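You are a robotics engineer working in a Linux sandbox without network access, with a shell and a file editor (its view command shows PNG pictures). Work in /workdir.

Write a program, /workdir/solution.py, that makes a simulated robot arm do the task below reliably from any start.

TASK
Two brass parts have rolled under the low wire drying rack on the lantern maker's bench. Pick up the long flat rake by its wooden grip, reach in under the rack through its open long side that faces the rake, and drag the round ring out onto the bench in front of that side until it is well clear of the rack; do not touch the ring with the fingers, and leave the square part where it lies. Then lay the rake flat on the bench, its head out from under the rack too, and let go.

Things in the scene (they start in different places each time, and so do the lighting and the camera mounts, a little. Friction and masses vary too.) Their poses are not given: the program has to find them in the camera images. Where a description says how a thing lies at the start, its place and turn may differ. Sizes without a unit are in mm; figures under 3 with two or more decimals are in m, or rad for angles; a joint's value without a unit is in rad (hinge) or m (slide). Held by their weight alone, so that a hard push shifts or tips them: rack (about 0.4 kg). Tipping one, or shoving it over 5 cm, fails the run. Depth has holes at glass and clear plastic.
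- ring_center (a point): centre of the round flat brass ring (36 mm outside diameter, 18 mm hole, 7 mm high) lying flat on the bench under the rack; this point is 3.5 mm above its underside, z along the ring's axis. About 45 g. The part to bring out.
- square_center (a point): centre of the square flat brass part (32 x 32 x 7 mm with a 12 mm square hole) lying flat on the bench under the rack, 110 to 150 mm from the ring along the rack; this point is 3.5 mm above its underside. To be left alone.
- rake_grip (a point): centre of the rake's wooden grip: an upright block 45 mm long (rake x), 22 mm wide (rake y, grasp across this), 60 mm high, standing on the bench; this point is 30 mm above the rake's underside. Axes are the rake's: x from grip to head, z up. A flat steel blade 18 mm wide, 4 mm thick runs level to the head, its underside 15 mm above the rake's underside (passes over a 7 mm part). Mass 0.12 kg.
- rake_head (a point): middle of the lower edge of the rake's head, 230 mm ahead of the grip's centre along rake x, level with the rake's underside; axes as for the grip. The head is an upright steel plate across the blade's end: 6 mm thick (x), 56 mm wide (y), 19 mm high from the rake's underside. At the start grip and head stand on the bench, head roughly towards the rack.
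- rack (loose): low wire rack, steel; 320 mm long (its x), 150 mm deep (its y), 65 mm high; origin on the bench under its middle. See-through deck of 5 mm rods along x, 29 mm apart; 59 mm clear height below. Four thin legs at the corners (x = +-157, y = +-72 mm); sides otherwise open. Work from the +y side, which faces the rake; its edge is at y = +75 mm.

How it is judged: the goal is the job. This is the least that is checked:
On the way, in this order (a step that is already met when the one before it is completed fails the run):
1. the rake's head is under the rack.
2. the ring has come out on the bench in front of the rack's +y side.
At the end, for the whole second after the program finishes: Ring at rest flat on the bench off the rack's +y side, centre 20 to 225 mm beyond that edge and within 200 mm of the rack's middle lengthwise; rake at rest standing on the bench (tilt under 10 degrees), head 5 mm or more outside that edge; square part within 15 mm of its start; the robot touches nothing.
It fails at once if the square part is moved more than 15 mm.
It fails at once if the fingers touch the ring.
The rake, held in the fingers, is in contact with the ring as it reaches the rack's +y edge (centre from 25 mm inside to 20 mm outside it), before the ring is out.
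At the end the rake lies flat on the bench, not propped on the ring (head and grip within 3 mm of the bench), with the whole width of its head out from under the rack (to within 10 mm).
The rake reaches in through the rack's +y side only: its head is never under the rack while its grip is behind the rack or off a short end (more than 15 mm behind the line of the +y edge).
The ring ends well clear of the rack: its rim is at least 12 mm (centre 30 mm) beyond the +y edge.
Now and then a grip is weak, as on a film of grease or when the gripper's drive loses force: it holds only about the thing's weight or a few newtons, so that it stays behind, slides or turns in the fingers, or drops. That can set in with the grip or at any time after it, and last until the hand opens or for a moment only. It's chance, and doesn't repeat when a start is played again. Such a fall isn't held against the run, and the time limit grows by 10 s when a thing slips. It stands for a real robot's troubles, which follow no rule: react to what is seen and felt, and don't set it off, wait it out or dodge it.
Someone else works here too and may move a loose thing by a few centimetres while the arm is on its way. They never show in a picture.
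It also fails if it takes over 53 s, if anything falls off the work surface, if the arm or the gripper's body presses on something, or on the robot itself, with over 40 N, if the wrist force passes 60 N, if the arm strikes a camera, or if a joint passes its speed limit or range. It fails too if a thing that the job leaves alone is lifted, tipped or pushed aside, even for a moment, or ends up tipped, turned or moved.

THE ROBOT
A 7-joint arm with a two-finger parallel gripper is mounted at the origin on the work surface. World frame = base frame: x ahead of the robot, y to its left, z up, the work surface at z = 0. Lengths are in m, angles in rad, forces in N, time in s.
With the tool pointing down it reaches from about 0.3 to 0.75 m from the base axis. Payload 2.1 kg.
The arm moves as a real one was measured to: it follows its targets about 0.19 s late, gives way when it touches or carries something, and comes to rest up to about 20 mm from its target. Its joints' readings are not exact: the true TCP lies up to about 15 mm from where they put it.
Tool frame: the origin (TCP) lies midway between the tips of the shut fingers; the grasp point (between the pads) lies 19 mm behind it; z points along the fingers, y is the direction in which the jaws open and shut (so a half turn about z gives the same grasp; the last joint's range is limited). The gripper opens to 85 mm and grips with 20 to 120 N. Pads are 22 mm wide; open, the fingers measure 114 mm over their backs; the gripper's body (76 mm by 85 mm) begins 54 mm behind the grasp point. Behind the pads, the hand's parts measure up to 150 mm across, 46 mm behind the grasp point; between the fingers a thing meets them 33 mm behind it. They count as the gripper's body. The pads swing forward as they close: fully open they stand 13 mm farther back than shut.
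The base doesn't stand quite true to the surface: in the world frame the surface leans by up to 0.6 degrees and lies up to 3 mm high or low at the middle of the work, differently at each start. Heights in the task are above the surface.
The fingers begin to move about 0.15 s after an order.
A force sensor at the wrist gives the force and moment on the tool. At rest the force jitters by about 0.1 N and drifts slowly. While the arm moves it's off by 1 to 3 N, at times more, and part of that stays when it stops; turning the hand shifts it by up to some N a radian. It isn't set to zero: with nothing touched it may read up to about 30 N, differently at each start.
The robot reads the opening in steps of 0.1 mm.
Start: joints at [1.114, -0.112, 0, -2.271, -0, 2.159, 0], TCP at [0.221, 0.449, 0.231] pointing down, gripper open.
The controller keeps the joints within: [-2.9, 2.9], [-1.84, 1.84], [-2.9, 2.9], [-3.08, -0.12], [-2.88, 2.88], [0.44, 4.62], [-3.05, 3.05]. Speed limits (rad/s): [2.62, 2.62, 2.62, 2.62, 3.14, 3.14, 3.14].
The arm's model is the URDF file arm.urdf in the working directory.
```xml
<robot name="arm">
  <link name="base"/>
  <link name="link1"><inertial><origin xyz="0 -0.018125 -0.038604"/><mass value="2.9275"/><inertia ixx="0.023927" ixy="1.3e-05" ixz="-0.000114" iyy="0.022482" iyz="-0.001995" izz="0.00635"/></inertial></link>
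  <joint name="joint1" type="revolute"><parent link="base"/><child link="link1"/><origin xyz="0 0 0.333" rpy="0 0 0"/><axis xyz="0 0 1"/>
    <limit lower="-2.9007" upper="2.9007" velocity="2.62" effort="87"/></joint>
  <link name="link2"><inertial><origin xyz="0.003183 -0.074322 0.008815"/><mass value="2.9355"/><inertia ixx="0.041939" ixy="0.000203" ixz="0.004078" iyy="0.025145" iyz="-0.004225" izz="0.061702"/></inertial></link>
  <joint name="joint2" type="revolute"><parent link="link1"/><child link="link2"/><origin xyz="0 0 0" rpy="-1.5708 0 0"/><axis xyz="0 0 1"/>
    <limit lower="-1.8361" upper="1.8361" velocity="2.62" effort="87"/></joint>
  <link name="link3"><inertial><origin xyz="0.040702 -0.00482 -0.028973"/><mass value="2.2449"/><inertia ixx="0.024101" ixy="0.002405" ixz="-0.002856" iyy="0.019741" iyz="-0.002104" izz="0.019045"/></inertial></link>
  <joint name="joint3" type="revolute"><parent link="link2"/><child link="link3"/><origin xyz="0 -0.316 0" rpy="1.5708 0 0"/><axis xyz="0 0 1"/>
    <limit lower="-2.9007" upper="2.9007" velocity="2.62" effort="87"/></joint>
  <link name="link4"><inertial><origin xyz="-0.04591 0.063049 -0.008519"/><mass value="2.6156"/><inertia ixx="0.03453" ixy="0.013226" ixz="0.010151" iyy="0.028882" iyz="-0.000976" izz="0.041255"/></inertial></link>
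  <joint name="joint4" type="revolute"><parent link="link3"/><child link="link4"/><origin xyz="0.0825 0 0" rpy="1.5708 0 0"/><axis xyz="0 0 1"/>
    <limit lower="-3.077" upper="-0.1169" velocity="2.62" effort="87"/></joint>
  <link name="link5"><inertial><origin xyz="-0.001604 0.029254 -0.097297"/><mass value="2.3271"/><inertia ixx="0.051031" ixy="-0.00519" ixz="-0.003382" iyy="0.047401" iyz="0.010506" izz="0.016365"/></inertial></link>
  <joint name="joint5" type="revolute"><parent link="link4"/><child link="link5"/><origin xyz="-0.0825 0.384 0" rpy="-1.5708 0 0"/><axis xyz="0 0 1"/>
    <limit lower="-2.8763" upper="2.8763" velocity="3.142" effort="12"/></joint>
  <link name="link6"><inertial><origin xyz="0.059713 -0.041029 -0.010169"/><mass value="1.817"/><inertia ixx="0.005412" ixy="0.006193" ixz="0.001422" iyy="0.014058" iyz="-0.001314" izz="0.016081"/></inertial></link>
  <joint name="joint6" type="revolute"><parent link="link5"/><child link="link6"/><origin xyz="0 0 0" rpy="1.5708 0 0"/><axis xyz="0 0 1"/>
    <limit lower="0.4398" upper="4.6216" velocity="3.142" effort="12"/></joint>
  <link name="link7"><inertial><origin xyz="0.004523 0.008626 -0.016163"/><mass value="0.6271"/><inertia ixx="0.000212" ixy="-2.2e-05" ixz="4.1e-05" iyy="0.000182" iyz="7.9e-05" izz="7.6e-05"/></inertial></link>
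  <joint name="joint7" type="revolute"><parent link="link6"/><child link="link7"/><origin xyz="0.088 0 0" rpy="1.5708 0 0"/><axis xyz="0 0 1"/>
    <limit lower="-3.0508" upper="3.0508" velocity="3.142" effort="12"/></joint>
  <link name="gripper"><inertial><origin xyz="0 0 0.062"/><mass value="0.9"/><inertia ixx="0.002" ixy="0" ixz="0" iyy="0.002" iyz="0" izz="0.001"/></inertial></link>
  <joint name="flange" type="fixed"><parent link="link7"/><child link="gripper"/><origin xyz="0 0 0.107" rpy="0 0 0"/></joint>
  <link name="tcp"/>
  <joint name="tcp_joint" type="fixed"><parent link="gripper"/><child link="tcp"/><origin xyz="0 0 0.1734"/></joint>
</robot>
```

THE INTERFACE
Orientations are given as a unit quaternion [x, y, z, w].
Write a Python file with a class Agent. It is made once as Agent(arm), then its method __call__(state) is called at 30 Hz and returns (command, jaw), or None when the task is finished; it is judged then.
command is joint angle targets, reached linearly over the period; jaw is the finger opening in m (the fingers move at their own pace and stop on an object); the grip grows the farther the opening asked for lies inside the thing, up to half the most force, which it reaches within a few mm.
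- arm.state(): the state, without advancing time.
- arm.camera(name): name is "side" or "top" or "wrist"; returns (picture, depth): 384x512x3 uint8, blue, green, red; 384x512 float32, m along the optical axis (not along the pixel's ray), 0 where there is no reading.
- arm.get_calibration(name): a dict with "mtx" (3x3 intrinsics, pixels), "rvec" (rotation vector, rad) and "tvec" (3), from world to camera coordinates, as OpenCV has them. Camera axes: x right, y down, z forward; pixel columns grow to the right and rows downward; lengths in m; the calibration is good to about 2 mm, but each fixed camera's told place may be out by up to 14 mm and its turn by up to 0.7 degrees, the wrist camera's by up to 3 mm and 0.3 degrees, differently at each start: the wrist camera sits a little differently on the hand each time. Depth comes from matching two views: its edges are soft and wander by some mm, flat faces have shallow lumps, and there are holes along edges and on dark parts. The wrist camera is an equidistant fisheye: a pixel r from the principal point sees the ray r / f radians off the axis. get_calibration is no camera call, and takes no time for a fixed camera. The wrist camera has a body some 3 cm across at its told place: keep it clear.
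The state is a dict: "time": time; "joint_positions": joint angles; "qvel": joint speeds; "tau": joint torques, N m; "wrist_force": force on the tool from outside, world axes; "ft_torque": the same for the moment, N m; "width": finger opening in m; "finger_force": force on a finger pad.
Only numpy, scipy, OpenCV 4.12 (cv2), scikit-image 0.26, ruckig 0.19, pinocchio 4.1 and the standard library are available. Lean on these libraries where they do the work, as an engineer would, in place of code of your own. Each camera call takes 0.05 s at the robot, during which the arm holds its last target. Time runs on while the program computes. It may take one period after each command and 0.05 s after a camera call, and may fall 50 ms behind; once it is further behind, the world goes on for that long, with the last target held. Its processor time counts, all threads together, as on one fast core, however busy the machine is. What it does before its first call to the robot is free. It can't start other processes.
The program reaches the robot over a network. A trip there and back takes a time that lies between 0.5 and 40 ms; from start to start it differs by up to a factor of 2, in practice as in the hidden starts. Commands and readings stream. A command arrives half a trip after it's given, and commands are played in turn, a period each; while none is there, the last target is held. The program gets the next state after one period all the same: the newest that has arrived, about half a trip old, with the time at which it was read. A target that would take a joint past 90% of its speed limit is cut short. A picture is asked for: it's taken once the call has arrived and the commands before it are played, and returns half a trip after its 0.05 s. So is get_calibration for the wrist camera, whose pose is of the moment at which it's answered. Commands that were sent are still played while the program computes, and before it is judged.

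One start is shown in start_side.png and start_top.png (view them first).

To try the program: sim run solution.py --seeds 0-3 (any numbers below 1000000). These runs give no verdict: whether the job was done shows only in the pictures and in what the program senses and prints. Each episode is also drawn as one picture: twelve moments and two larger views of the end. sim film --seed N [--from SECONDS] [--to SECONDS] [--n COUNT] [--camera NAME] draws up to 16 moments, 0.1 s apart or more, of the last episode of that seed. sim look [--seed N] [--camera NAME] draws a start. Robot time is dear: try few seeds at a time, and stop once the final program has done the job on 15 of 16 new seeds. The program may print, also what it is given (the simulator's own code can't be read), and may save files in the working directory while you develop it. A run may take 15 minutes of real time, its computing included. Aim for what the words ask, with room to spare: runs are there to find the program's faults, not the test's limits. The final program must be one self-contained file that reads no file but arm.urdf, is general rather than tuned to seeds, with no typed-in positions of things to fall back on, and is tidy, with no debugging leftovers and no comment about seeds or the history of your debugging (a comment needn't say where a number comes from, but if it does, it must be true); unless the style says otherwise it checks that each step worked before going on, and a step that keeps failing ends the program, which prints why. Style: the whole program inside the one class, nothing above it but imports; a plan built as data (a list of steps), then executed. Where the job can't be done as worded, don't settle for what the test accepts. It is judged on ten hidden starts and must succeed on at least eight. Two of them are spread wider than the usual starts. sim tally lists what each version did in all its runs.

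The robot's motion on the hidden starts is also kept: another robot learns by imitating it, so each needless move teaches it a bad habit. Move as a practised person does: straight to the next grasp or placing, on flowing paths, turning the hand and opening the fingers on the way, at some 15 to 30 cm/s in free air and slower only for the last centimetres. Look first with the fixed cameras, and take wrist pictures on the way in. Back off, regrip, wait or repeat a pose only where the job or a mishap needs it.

View /workdir/start_side.png

View /workdir/start_top.png

```bash
cd /workdir; ls -la; sim --help; sim run --help; sim look --help; nproc; python -V
```

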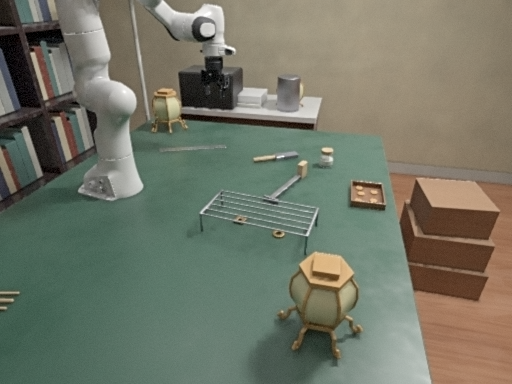

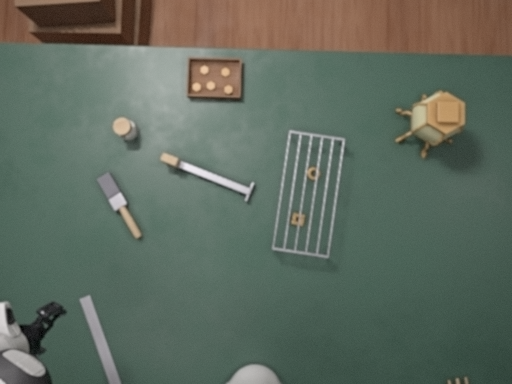

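```text
total 516
drwxr-xr-x  3 agent agent   4096 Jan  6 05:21 .
drwxr-xr-x 23 root  root    4096 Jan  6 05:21 ..
-rw-r--r--  1 agent agent   3548 Jan  1  1970 arm.urdf
drwxr-xr-x  2 agent agent   4096 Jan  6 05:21 pics
-rw-r--r--  1 agent agent 272098 Jan  1  1970 start_side.png
-rw-r--r--  1 agent agent 234504 Jan  1  1970 start_top.png
usage: sim [-h] {run,look,film,tally} ...

positional arguments:
  {run,look,film,tally}

options:
  -h, --help            show this help message and exit
usage: sim run [-h] [--seeds SEEDS] [--film] program

positional arguments:
  program

options:
  -h, --help     show this help message and exit
  --seeds SEEDS
  --film
usage: sim look [-h] [--seed SEED] [--camera CAMERA]

options:
  -h, --help       show this help message and exit
  --seed SEED
  --camera CAMERA
4
Python 3.13.15
```

```bash
cd /workdir; ls pics; for s in 1 2 3; do sim look --seed $s; done; sim look --seed 1 --camera wrist; ls pics; sim tally; sim film --help
```

```text
picture: /workdir/pics/look_1.png
picture: /workdir/pics/look_2.png
picture: /workdir/pics/look_3.png
picture: /workdir/pics/look_4.png
look_1.png
look_2.png
look_3.png
look_4.png
no runs yet
usage: sim film [-h] [--seed SEED] [--from START] [--to STOP] [--n N]
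                [--camera CAMERA]

options:
  -h, --help       show this help message and exit
  --seed SEED
  --from START
  --to STOP
  --n N
  --camera CAMERA
```

View /workdir/pics/look_1.png

View /workdir/pics/look_2.png

View /workdir/pics/look_3.png

View /workdir/pics/look_4.png

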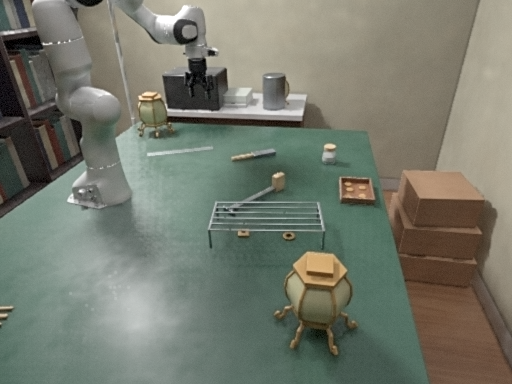

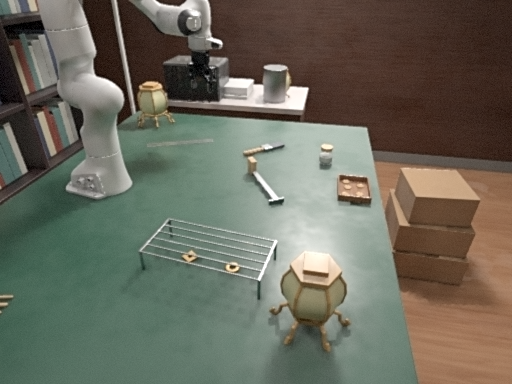

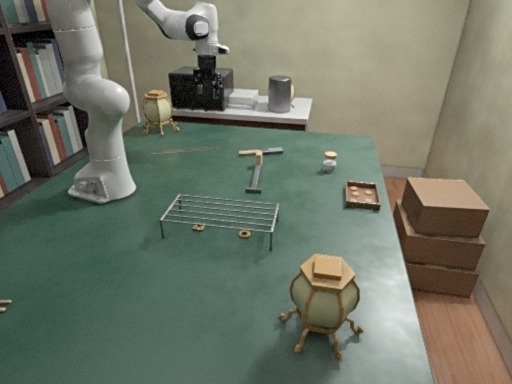

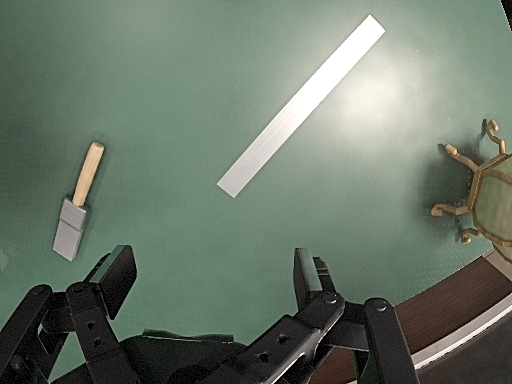

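```bash
cd /workdir; mkdir -p data; cat > probe.py <<'E'
import numpy as np, pickle, time, os
class Agent:
    def __init__(s, arm): s.arm=arm
    def __call__(s, st):
        d={'st':st}
        for n in ('top','side','wrist'):
            d[n]=s.arm.camera(n); d[n+'_c']=s.arm.get_calibration(n)
        d['top2']=s.arm.camera('top')
        d['st2']=s.arm.state()
        k=len([f for f in os.listdir('data') if f.startswith('p_')])
        fn='data/p_%d.pkl'%(time.time_ns()%10**12)
        pickle.dump(d,open(fn,'wb')); print(fn, st, d['st2']['time'], d['top_c'], d['side_c'],d['wrist_c'])
        return None
E
sim run probe.py --seeds 0-11 > o.txt; head -40 o.txt; grep -o 'seed [0-9]*\|data/p_[0-9]*' o.txt; ls data
```

```text
seed 0: ran (1.66 s)
  peaks (forces smoothed over 0.04 s; joint_speed as a share of its limit): {'wrist_N': 0.05, 'joint_speed': 0.0}
  printed:
    data/p_941563986575.pkl {'time': 0.0, 'joint_positions': array([ 1.11399702e+00, -1.09440574e-01,  6.36278099e-06, -2.27022496e+00,
           -3.88312979e-08,  2.15930154e+00,  5.86814123e-06]), 'qvel': array([-0.00107847, -0.00030086, -0.00071442,  0.00012155,  0.0004427 ,
            0.00170588,  0.0002271 ]), 'tau': array([-7.73857911e-02, -2.71939936e+01, -1.93442188e-01,  2.28566103e+01,
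            6.59548338e-01,  2.39497241e+00, -2.39738864e-02]), 'wrist_force': array([ 2.98257555,  5.56919862, -9.31798961]), 'ft_torque': array([ 0.12829819, -0.17856325, -0.06847408]), 'finger_force': 0.0, 'width': 0.085386} 0.3417 {'mtx': array([[429.35401184,   0.        , 261.30819079],
           [  0.        , 429.35401184, 190.26553661],
           [  0.        ,   0.        ,   1.        ]]), 'rvec': array([ 2.16783877, -2.19661873,  0.07626318]), 'tvec': array([-0.02120594,  0.53991485,  1.15735899])} {'mtx': array([[351.79323649,   0.        , 255.67598918],
           [  0.        , 351.79323649, 195.31349141],
           [  0.        ,   0.        ,   1.        ]]), 'rvec': array([ 2.06923502,  0.21024176, -0.11690802]), 'tvec': array([-0.51634199, -0.01908147,  1.27775933])} {'mtx': array([[297.31863964,   0.        , 254.54002449],
           [  0.        , 297.31863964, 187.50166877],
           [  0.        ,   0.        ,   1.        ]]), 'rvec': array([-0.6858356 , -2.9507067 , -0.48936289]), 'tvec': array([-0.02189311, -0.51542435,  0.21957437])}
seed 1: ran (1.62 s)
  peaks (forces smoothed over 0.04 s; joint_speed as a share of its limit): {'wrist_N': 0.03, 'joint_speed': 0.0}
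  printed:
    data/p_941313787616.pkl {'time': 0.0, 'joint_positions': array([ 1.11400449e+00, -1.09421254e-01,  1.64681028e-05, -2.27022375e+00,
            9.96433050e-07,  2.15931191e+00, -1.52795971e-06]), 'qvel': array([-0.00089072, -0.00022321,  0.00090835,  0.00012368,  0.0004334 ,
            0.00092376,  0.00013428]), 'tau': array([-2.09705137e-01, -2.69525277e+01, -3.36937814e-01,  2.29492982e+01,
            6.70462862e-01,  2.41796922e+00, -2.41881235e-02]), 'wrist_force': array([ 0.78422699, -5.42571849, -2.40591127]), 'ft_torque': array([-0.05405322,  0.01058591, -0.06670251]), 'finger_force': 0.0, 'width': 0.085386} 0.3167 {'mtx': array([[429.35401184,   0.        , 261.30819079],
           [  0.        , 429.35401184, 190.26553661],
           [  0.        ,   0.        ,   1.        ]]), 'rvec': array([ 2.15766163, -2.20165558,  0.0759438 ]), 'tvec': array([0.00600496, 0.52579624, 1.1700272 ])} {'mtx': array([[351.79323649,   0.        , 255.67598918],
           [  0.        , 351.79323649, 195.31349141],
           [  0.        ,   0.        ,   1.        ]]), 'rvec': array([ 2.09768435,  0.16630182, -0.14510363]), 'tvec': array([-0.52196872, -0.00218148,  1.27312148])} {'mtx': array([[297.31863964,   0.        , 254.54002449],
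           [  0.        , 297.31863964, 187.50166877],
           [  0.        ,   0.        ,   1.        ]]), 'rvec': array([-0.68580862, -2.95071917, -0.48934886]), 'tvec': array([-0.02189508, -0.51542215,  0.21957189])}
seed 2: ran (1.62 s)
  peaks (forces smoothed over 0.04 s; joint_speed as a share of its limit): {'wrist_N': 0.06, 'joint_speed': 0.0}
  printed:
    data/p_941223700591.pkl {'time': 0.0, 'joint_positions': array([ 1.11400562e+00, -1.09439865e-01,  3.23938391e-06, -2.27022590e+00,
           -3.18008877e-06,  2.15931450e+00,  8.63077915e-07]), 'qvel': array([ 0.0006743 ,  0.00016417,  0.00071912, -0.00106494,  0.00058209,
            0.00027176,  0.00013   ]), 'tau': array([ -0.04522347, -27.24638503,  -0.1672549 ,  22.83745187,
             0.6615456 ,   2.39111896,  -0.03404209]), 'wrist_force': array([-0.22445953, -1.97180294, -8.02743436]), 'ft_torque': array([ 0.08100466,  0.11128071, -0.03162194]), 'finger_force': 0.0, 'width': 0.085386} 0.3167 {'mtx': array([[429.35401184,   0.        , 261.30819079],
           [  0.        , 429.35401184, 190.26553661],
           [  0.        ,   0.        ,   1.        ]]), 'rvec': array([ 2.2011428 , -2.17060157,  0.11038437]), 'tvec': array([-0.03352339,  0.54305354,  1.17741359])} {'mtx': array([[351.79323649,   0.        , 255.67598918],
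           [  0.        , 351.79323649, 195.31349141],
           [  0.        ,   0.        ,   1.        ]]), 'rvec': array([ 2.11055708,  0.21669694, -0.09287146]), 'tvec': array([-0.53495422, -0.038227  ,  1.2682655 ])} {'mtx': array([[297.31863964,   0.        , 254.54002449],
           [  0.        , 297.31863964, 187.50166877],
           [  0.        ,   0.        ,   1.        ]]), 'rvec': array([-0.68583593, -2.95070548, -0.48936627]), 'tvec': array([-0.02190101, -0.51542005,  0.21957085])}
seed 3: ran (1.63 s)
seed 0
data/p_941563986575
seed 1
data/p_941313787616
seed 2
data/p_941223700591
seed 3
data/p_941276811319
seed 4
data/p_945608338488
seed 5
data/p_945247668590
seed 6
data/p_945379266304
seed 7
data/p_945901866698
seed 8
data/p_949207256322
seed 9
data/p_949375008102
seed 10
data/p_949675225316
seed 11
data/p_949791603230
p_941223700591.pkl
p_941276811319.pkl
p_941313787616.pkl
p_941563986575.pkl
p_945247668590.pkl
p_945379266304.pkl
p_945608338488.pkl
p_945901866698.pkl
p_949207256322.pkl
p_949375008102.pkl
p_949675225316.pkl
p_949791603230.pkl
```

```bash
cd /workdir; i=0; for f in $(grep -o 'data/p_[0-9]*' o.txt); do mv $f.pkl data/s$i.pkl; i=$((i+1)); done
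cat > v.py <<'E'
import pickle,numpy as np,cv2, pinocchio as pin
np.set_printoptions(precision=4,suppress=True)
m=pin.buildModelFromUrdf('arm.urdf');D=m.createData()
def cloud(dep,c,fish=False):
    K=c['mtx'];R=cv2.Rodrigues(c['rvec'])[0]
    v,u=np.mgrid[:384,:512];x=(u-K[0,2])/K[0,0];y=(v-K[1,2])/K[1,1]
    if fish:
        r=np.hypot(x,y);s=np.tan(r)/r;x=x*s;y=y*s
    P=np.stack([x*dep,y*dep,dep],-1)
    return (P-c['tvec'])@R
if __name__=='__main__':
  ims=[];hs=[]
  for i in range(12):
    d=pickle.load(open(f'data/s{i}.pkl','rb'))
    ims.append(d['top'][0])
    for n in ('top','side','wrist'):
        c=d[n+'_c'];R=cv2.Rodrigues(c['rvec'])[0]
        P=cloud(d[n][1],c,n=='wrist');ok=(d[n][1]>0)&(abs(P[...,2])<.03)&(P[...,0]>.1)&(P[...,0]<.8)&(abs(P[...,1])<.6)
        A=np.c_[P[ok][:,:2]-[.5,0],np.ones(ok.sum())];z=P[ok][:,2];w=np.ones(len(z),bool)
        for _ in range(4):
            p=np.linalg.lstsq(A[w],z[w],rcond=None)[0];r=z-A@p;w=abs(r)<2.5*r[w].std()
        print(i,n,-R.T@c['tvec'],p,r[w].std().round(4))
    pin.framesForwardKinematics(m,D,d['st']['joint_positions']);T=D.oMf[m.getFrameId('tcp')]
    X=T.inverse()*pin.SE3(R,c['tvec']).inverse()
    if i<2:print(T,X)
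    if i==0:
        P=cloud(d['top'][1],d['top_c']);h=cv2.applyColorMap(np.clip((P[...,2]+.02)/.1*255,0,255).astype('u1'),cv2.COLORMAP_JET);h[d['top'][1]==0]=0
        P=cloud(d['side'][1],d['side_c']);h2=cv2.applyColorMap(np.clip((P[...,2]+.02)/.1*255,0,255).astype('u1'),cv2.COLORMAP_JET);h2[d['side'][1]==0]=0
        cv2.imwrite('pics/a.png',cv2.resize(np.vstack([np.hstack([d['top'][0][90:290,120:400],h[90:290,120:400]]),np.hstack([d['side'][0][100:300,120:400],h2[100:300,120:400]])]),None,fx=3,fy=3,interpolation=cv2.INTER_NEAREST))
  cv2.imwrite('pics/b.png',np.vstack([np.hstack(ims[i:i+4]) for i in (0,4,8)]))
E
python v.py
```

View /workdir/pics/a.png

View /workdir/pics/b.png

```text
0 top [ 0.4532 -0.032   1.1937] [-0.0028  0.0076  0.0055] 0.0028
0 side [ 0.7265 -1.0021  0.6063] [-0.0102  0.0112  0.0031] 0.002
0 wrist [0.1646 0.3838 0.3741] [0.0272 0.0118 0.0183] 0.0008
  R =
    0.441076     0.897469 -0.000659944
    0.897468    -0.441077  -0.00132792
 -0.00148285 -6.56653e-06    -0.999999
  p = 0.220559 0.448791 0.230504
   R =
-0.000229405     0.946066     0.323975
   -0.999999  0.000136016  -0.00110529
 -0.00108974    -0.323975     0.946065
  p =  -0.083233 -0.0215722  -0.143494

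1 top [ 0.4356 -0.0111  1.2065] [-0.0112  0.0098  0.0011] 0.0028
1 side [ 0.7314 -0.9849  0.6232] [-0.0135 -0.0022 -0.0057] 0.0021
1 wrist [0.1646 0.3838 0.3741] [0.0166 0.0076 0.0106] 0.0008
  R =
    0.441054      0.89748 -0.000663117
    0.897479    -0.441055  -0.00133498
 -0.00149059 -6.33435e-06    -0.999999
  p = 0.220551 0.448796 0.230496
   R =
-0.000224014     0.946066     0.323973
   -0.999999  0.000140656   -0.0011022
 -0.00108833    -0.323973     0.946066
  p = -0.0832329 -0.0215759  -0.143495

2 top [ 0.4419 -0.0071  1.2194] [0.0066 0.0096 0.0116] 0.0028
2 side [ 0.7236 -0.9808  0.6407] [0.0116 0.0114 0.0003] 0.0021
2 wrist [0.1646 0.3838 0.3741] [0.023 0.015 0.007] 0.0008
3 top [ 0.444  -0.0184  1.2162] [ 0.0072 -0.005   0.0024] 0.0029
3 side [ 0.6997 -0.969   0.6102] [ 0.0134 -0.0085 -0.0147] 0.0019
3 wrist [0.1646 0.3838 0.3741] [0.0359 0.0105 0.0094] 0.0008
4 top [ 0.4354 -0.0239  1.2093] [-0.0101 -0.0011 -0.0094] 0.0029
4 side [ 0.7453 -1.014   0.6427] [-0.012   0.0034  0.0052] 0.0022
4 wrist [0.1646 0.3838 0.3741] [0.0191 0.0064 0.0112] 0.0008
5 top [ 0.4399 -0.0128  1.195 ] [-0.0012  0.009  -0.0086] 0.0028
5 side [ 0.705  -0.9947  0.6251] [0.002  0.0146 0.0088] 0.002
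5 wrist [0.1646 0.3838 0.3741] [0.0225 0.0158 0.0055] 0.0008
6 top [ 0.4719 -0.0286  1.2067] [-0.0051 -0.0071  0.0048] 0.0028
6 side [ 0.7278 -0.9917  0.628 ] [0.0015 0.0003 0.0044] 0.0021
6 wrist [0.1646 0.3838 0.3741] [0.0185 0.0098 0.0136] 0.0008
7 top [ 0.4148 -0.0351  1.1927] [ 0.0133  0.0069 -0.0002] 0.0027
7 side [ 0.7031 -1.0037  0.6287] [0.0047 0.0089 0.005 ] 0.0022
7 wrist [0.1646 0.3838 0.3741] [0.0284 0.0187 0.0083] 0.0008
8 top [ 0.4657 -0.0087  1.2084] [-0.0038 -0.0015 -0.0011] 0.0028
8 side [ 0.7411 -1.0009  0.6531] [-0.0077 -0.0062 -0.0024] 0.0021
8 wrist [0.1646 0.3838 0.3741] [0.0178 0.0084 0.0078] 0.0008
9 top [ 0.4533 -0.0062  1.2142] [-0.0043 -0.0053  0.0057] 0.0028
9 side [ 0.7423 -0.9774  0.6303] [-0.0115  0.0056 -0.004 ] 0.0021
9 wrist [0.1646 0.3838 0.3741] [0.0143 0.0012 0.0113] 0.0008
10 top [ 0.4754 -0.0334  1.2196] [-0.0101  0.0131 -0.0095] 0.0029
10 side [ 0.7473 -0.9755  0.6498] [-0.011   0.0115  0.0117] 0.0021
10 wrist [0.1646 0.3838 0.3741] [0.0189 0.01   0.0115] 0.0008
11 top [ 0.4276 -0.0186  1.2166] [-0.0034 -0.0044 -0.0022] 0.0029
11 side [ 0.7335 -0.9994  0.6617] [ 0.0043 -0.0009  0.0081] 0.0022
11 wrist [0.1646 0.3838 0.3741] [0.0238 0.0065 0.0038] 0.0008
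```

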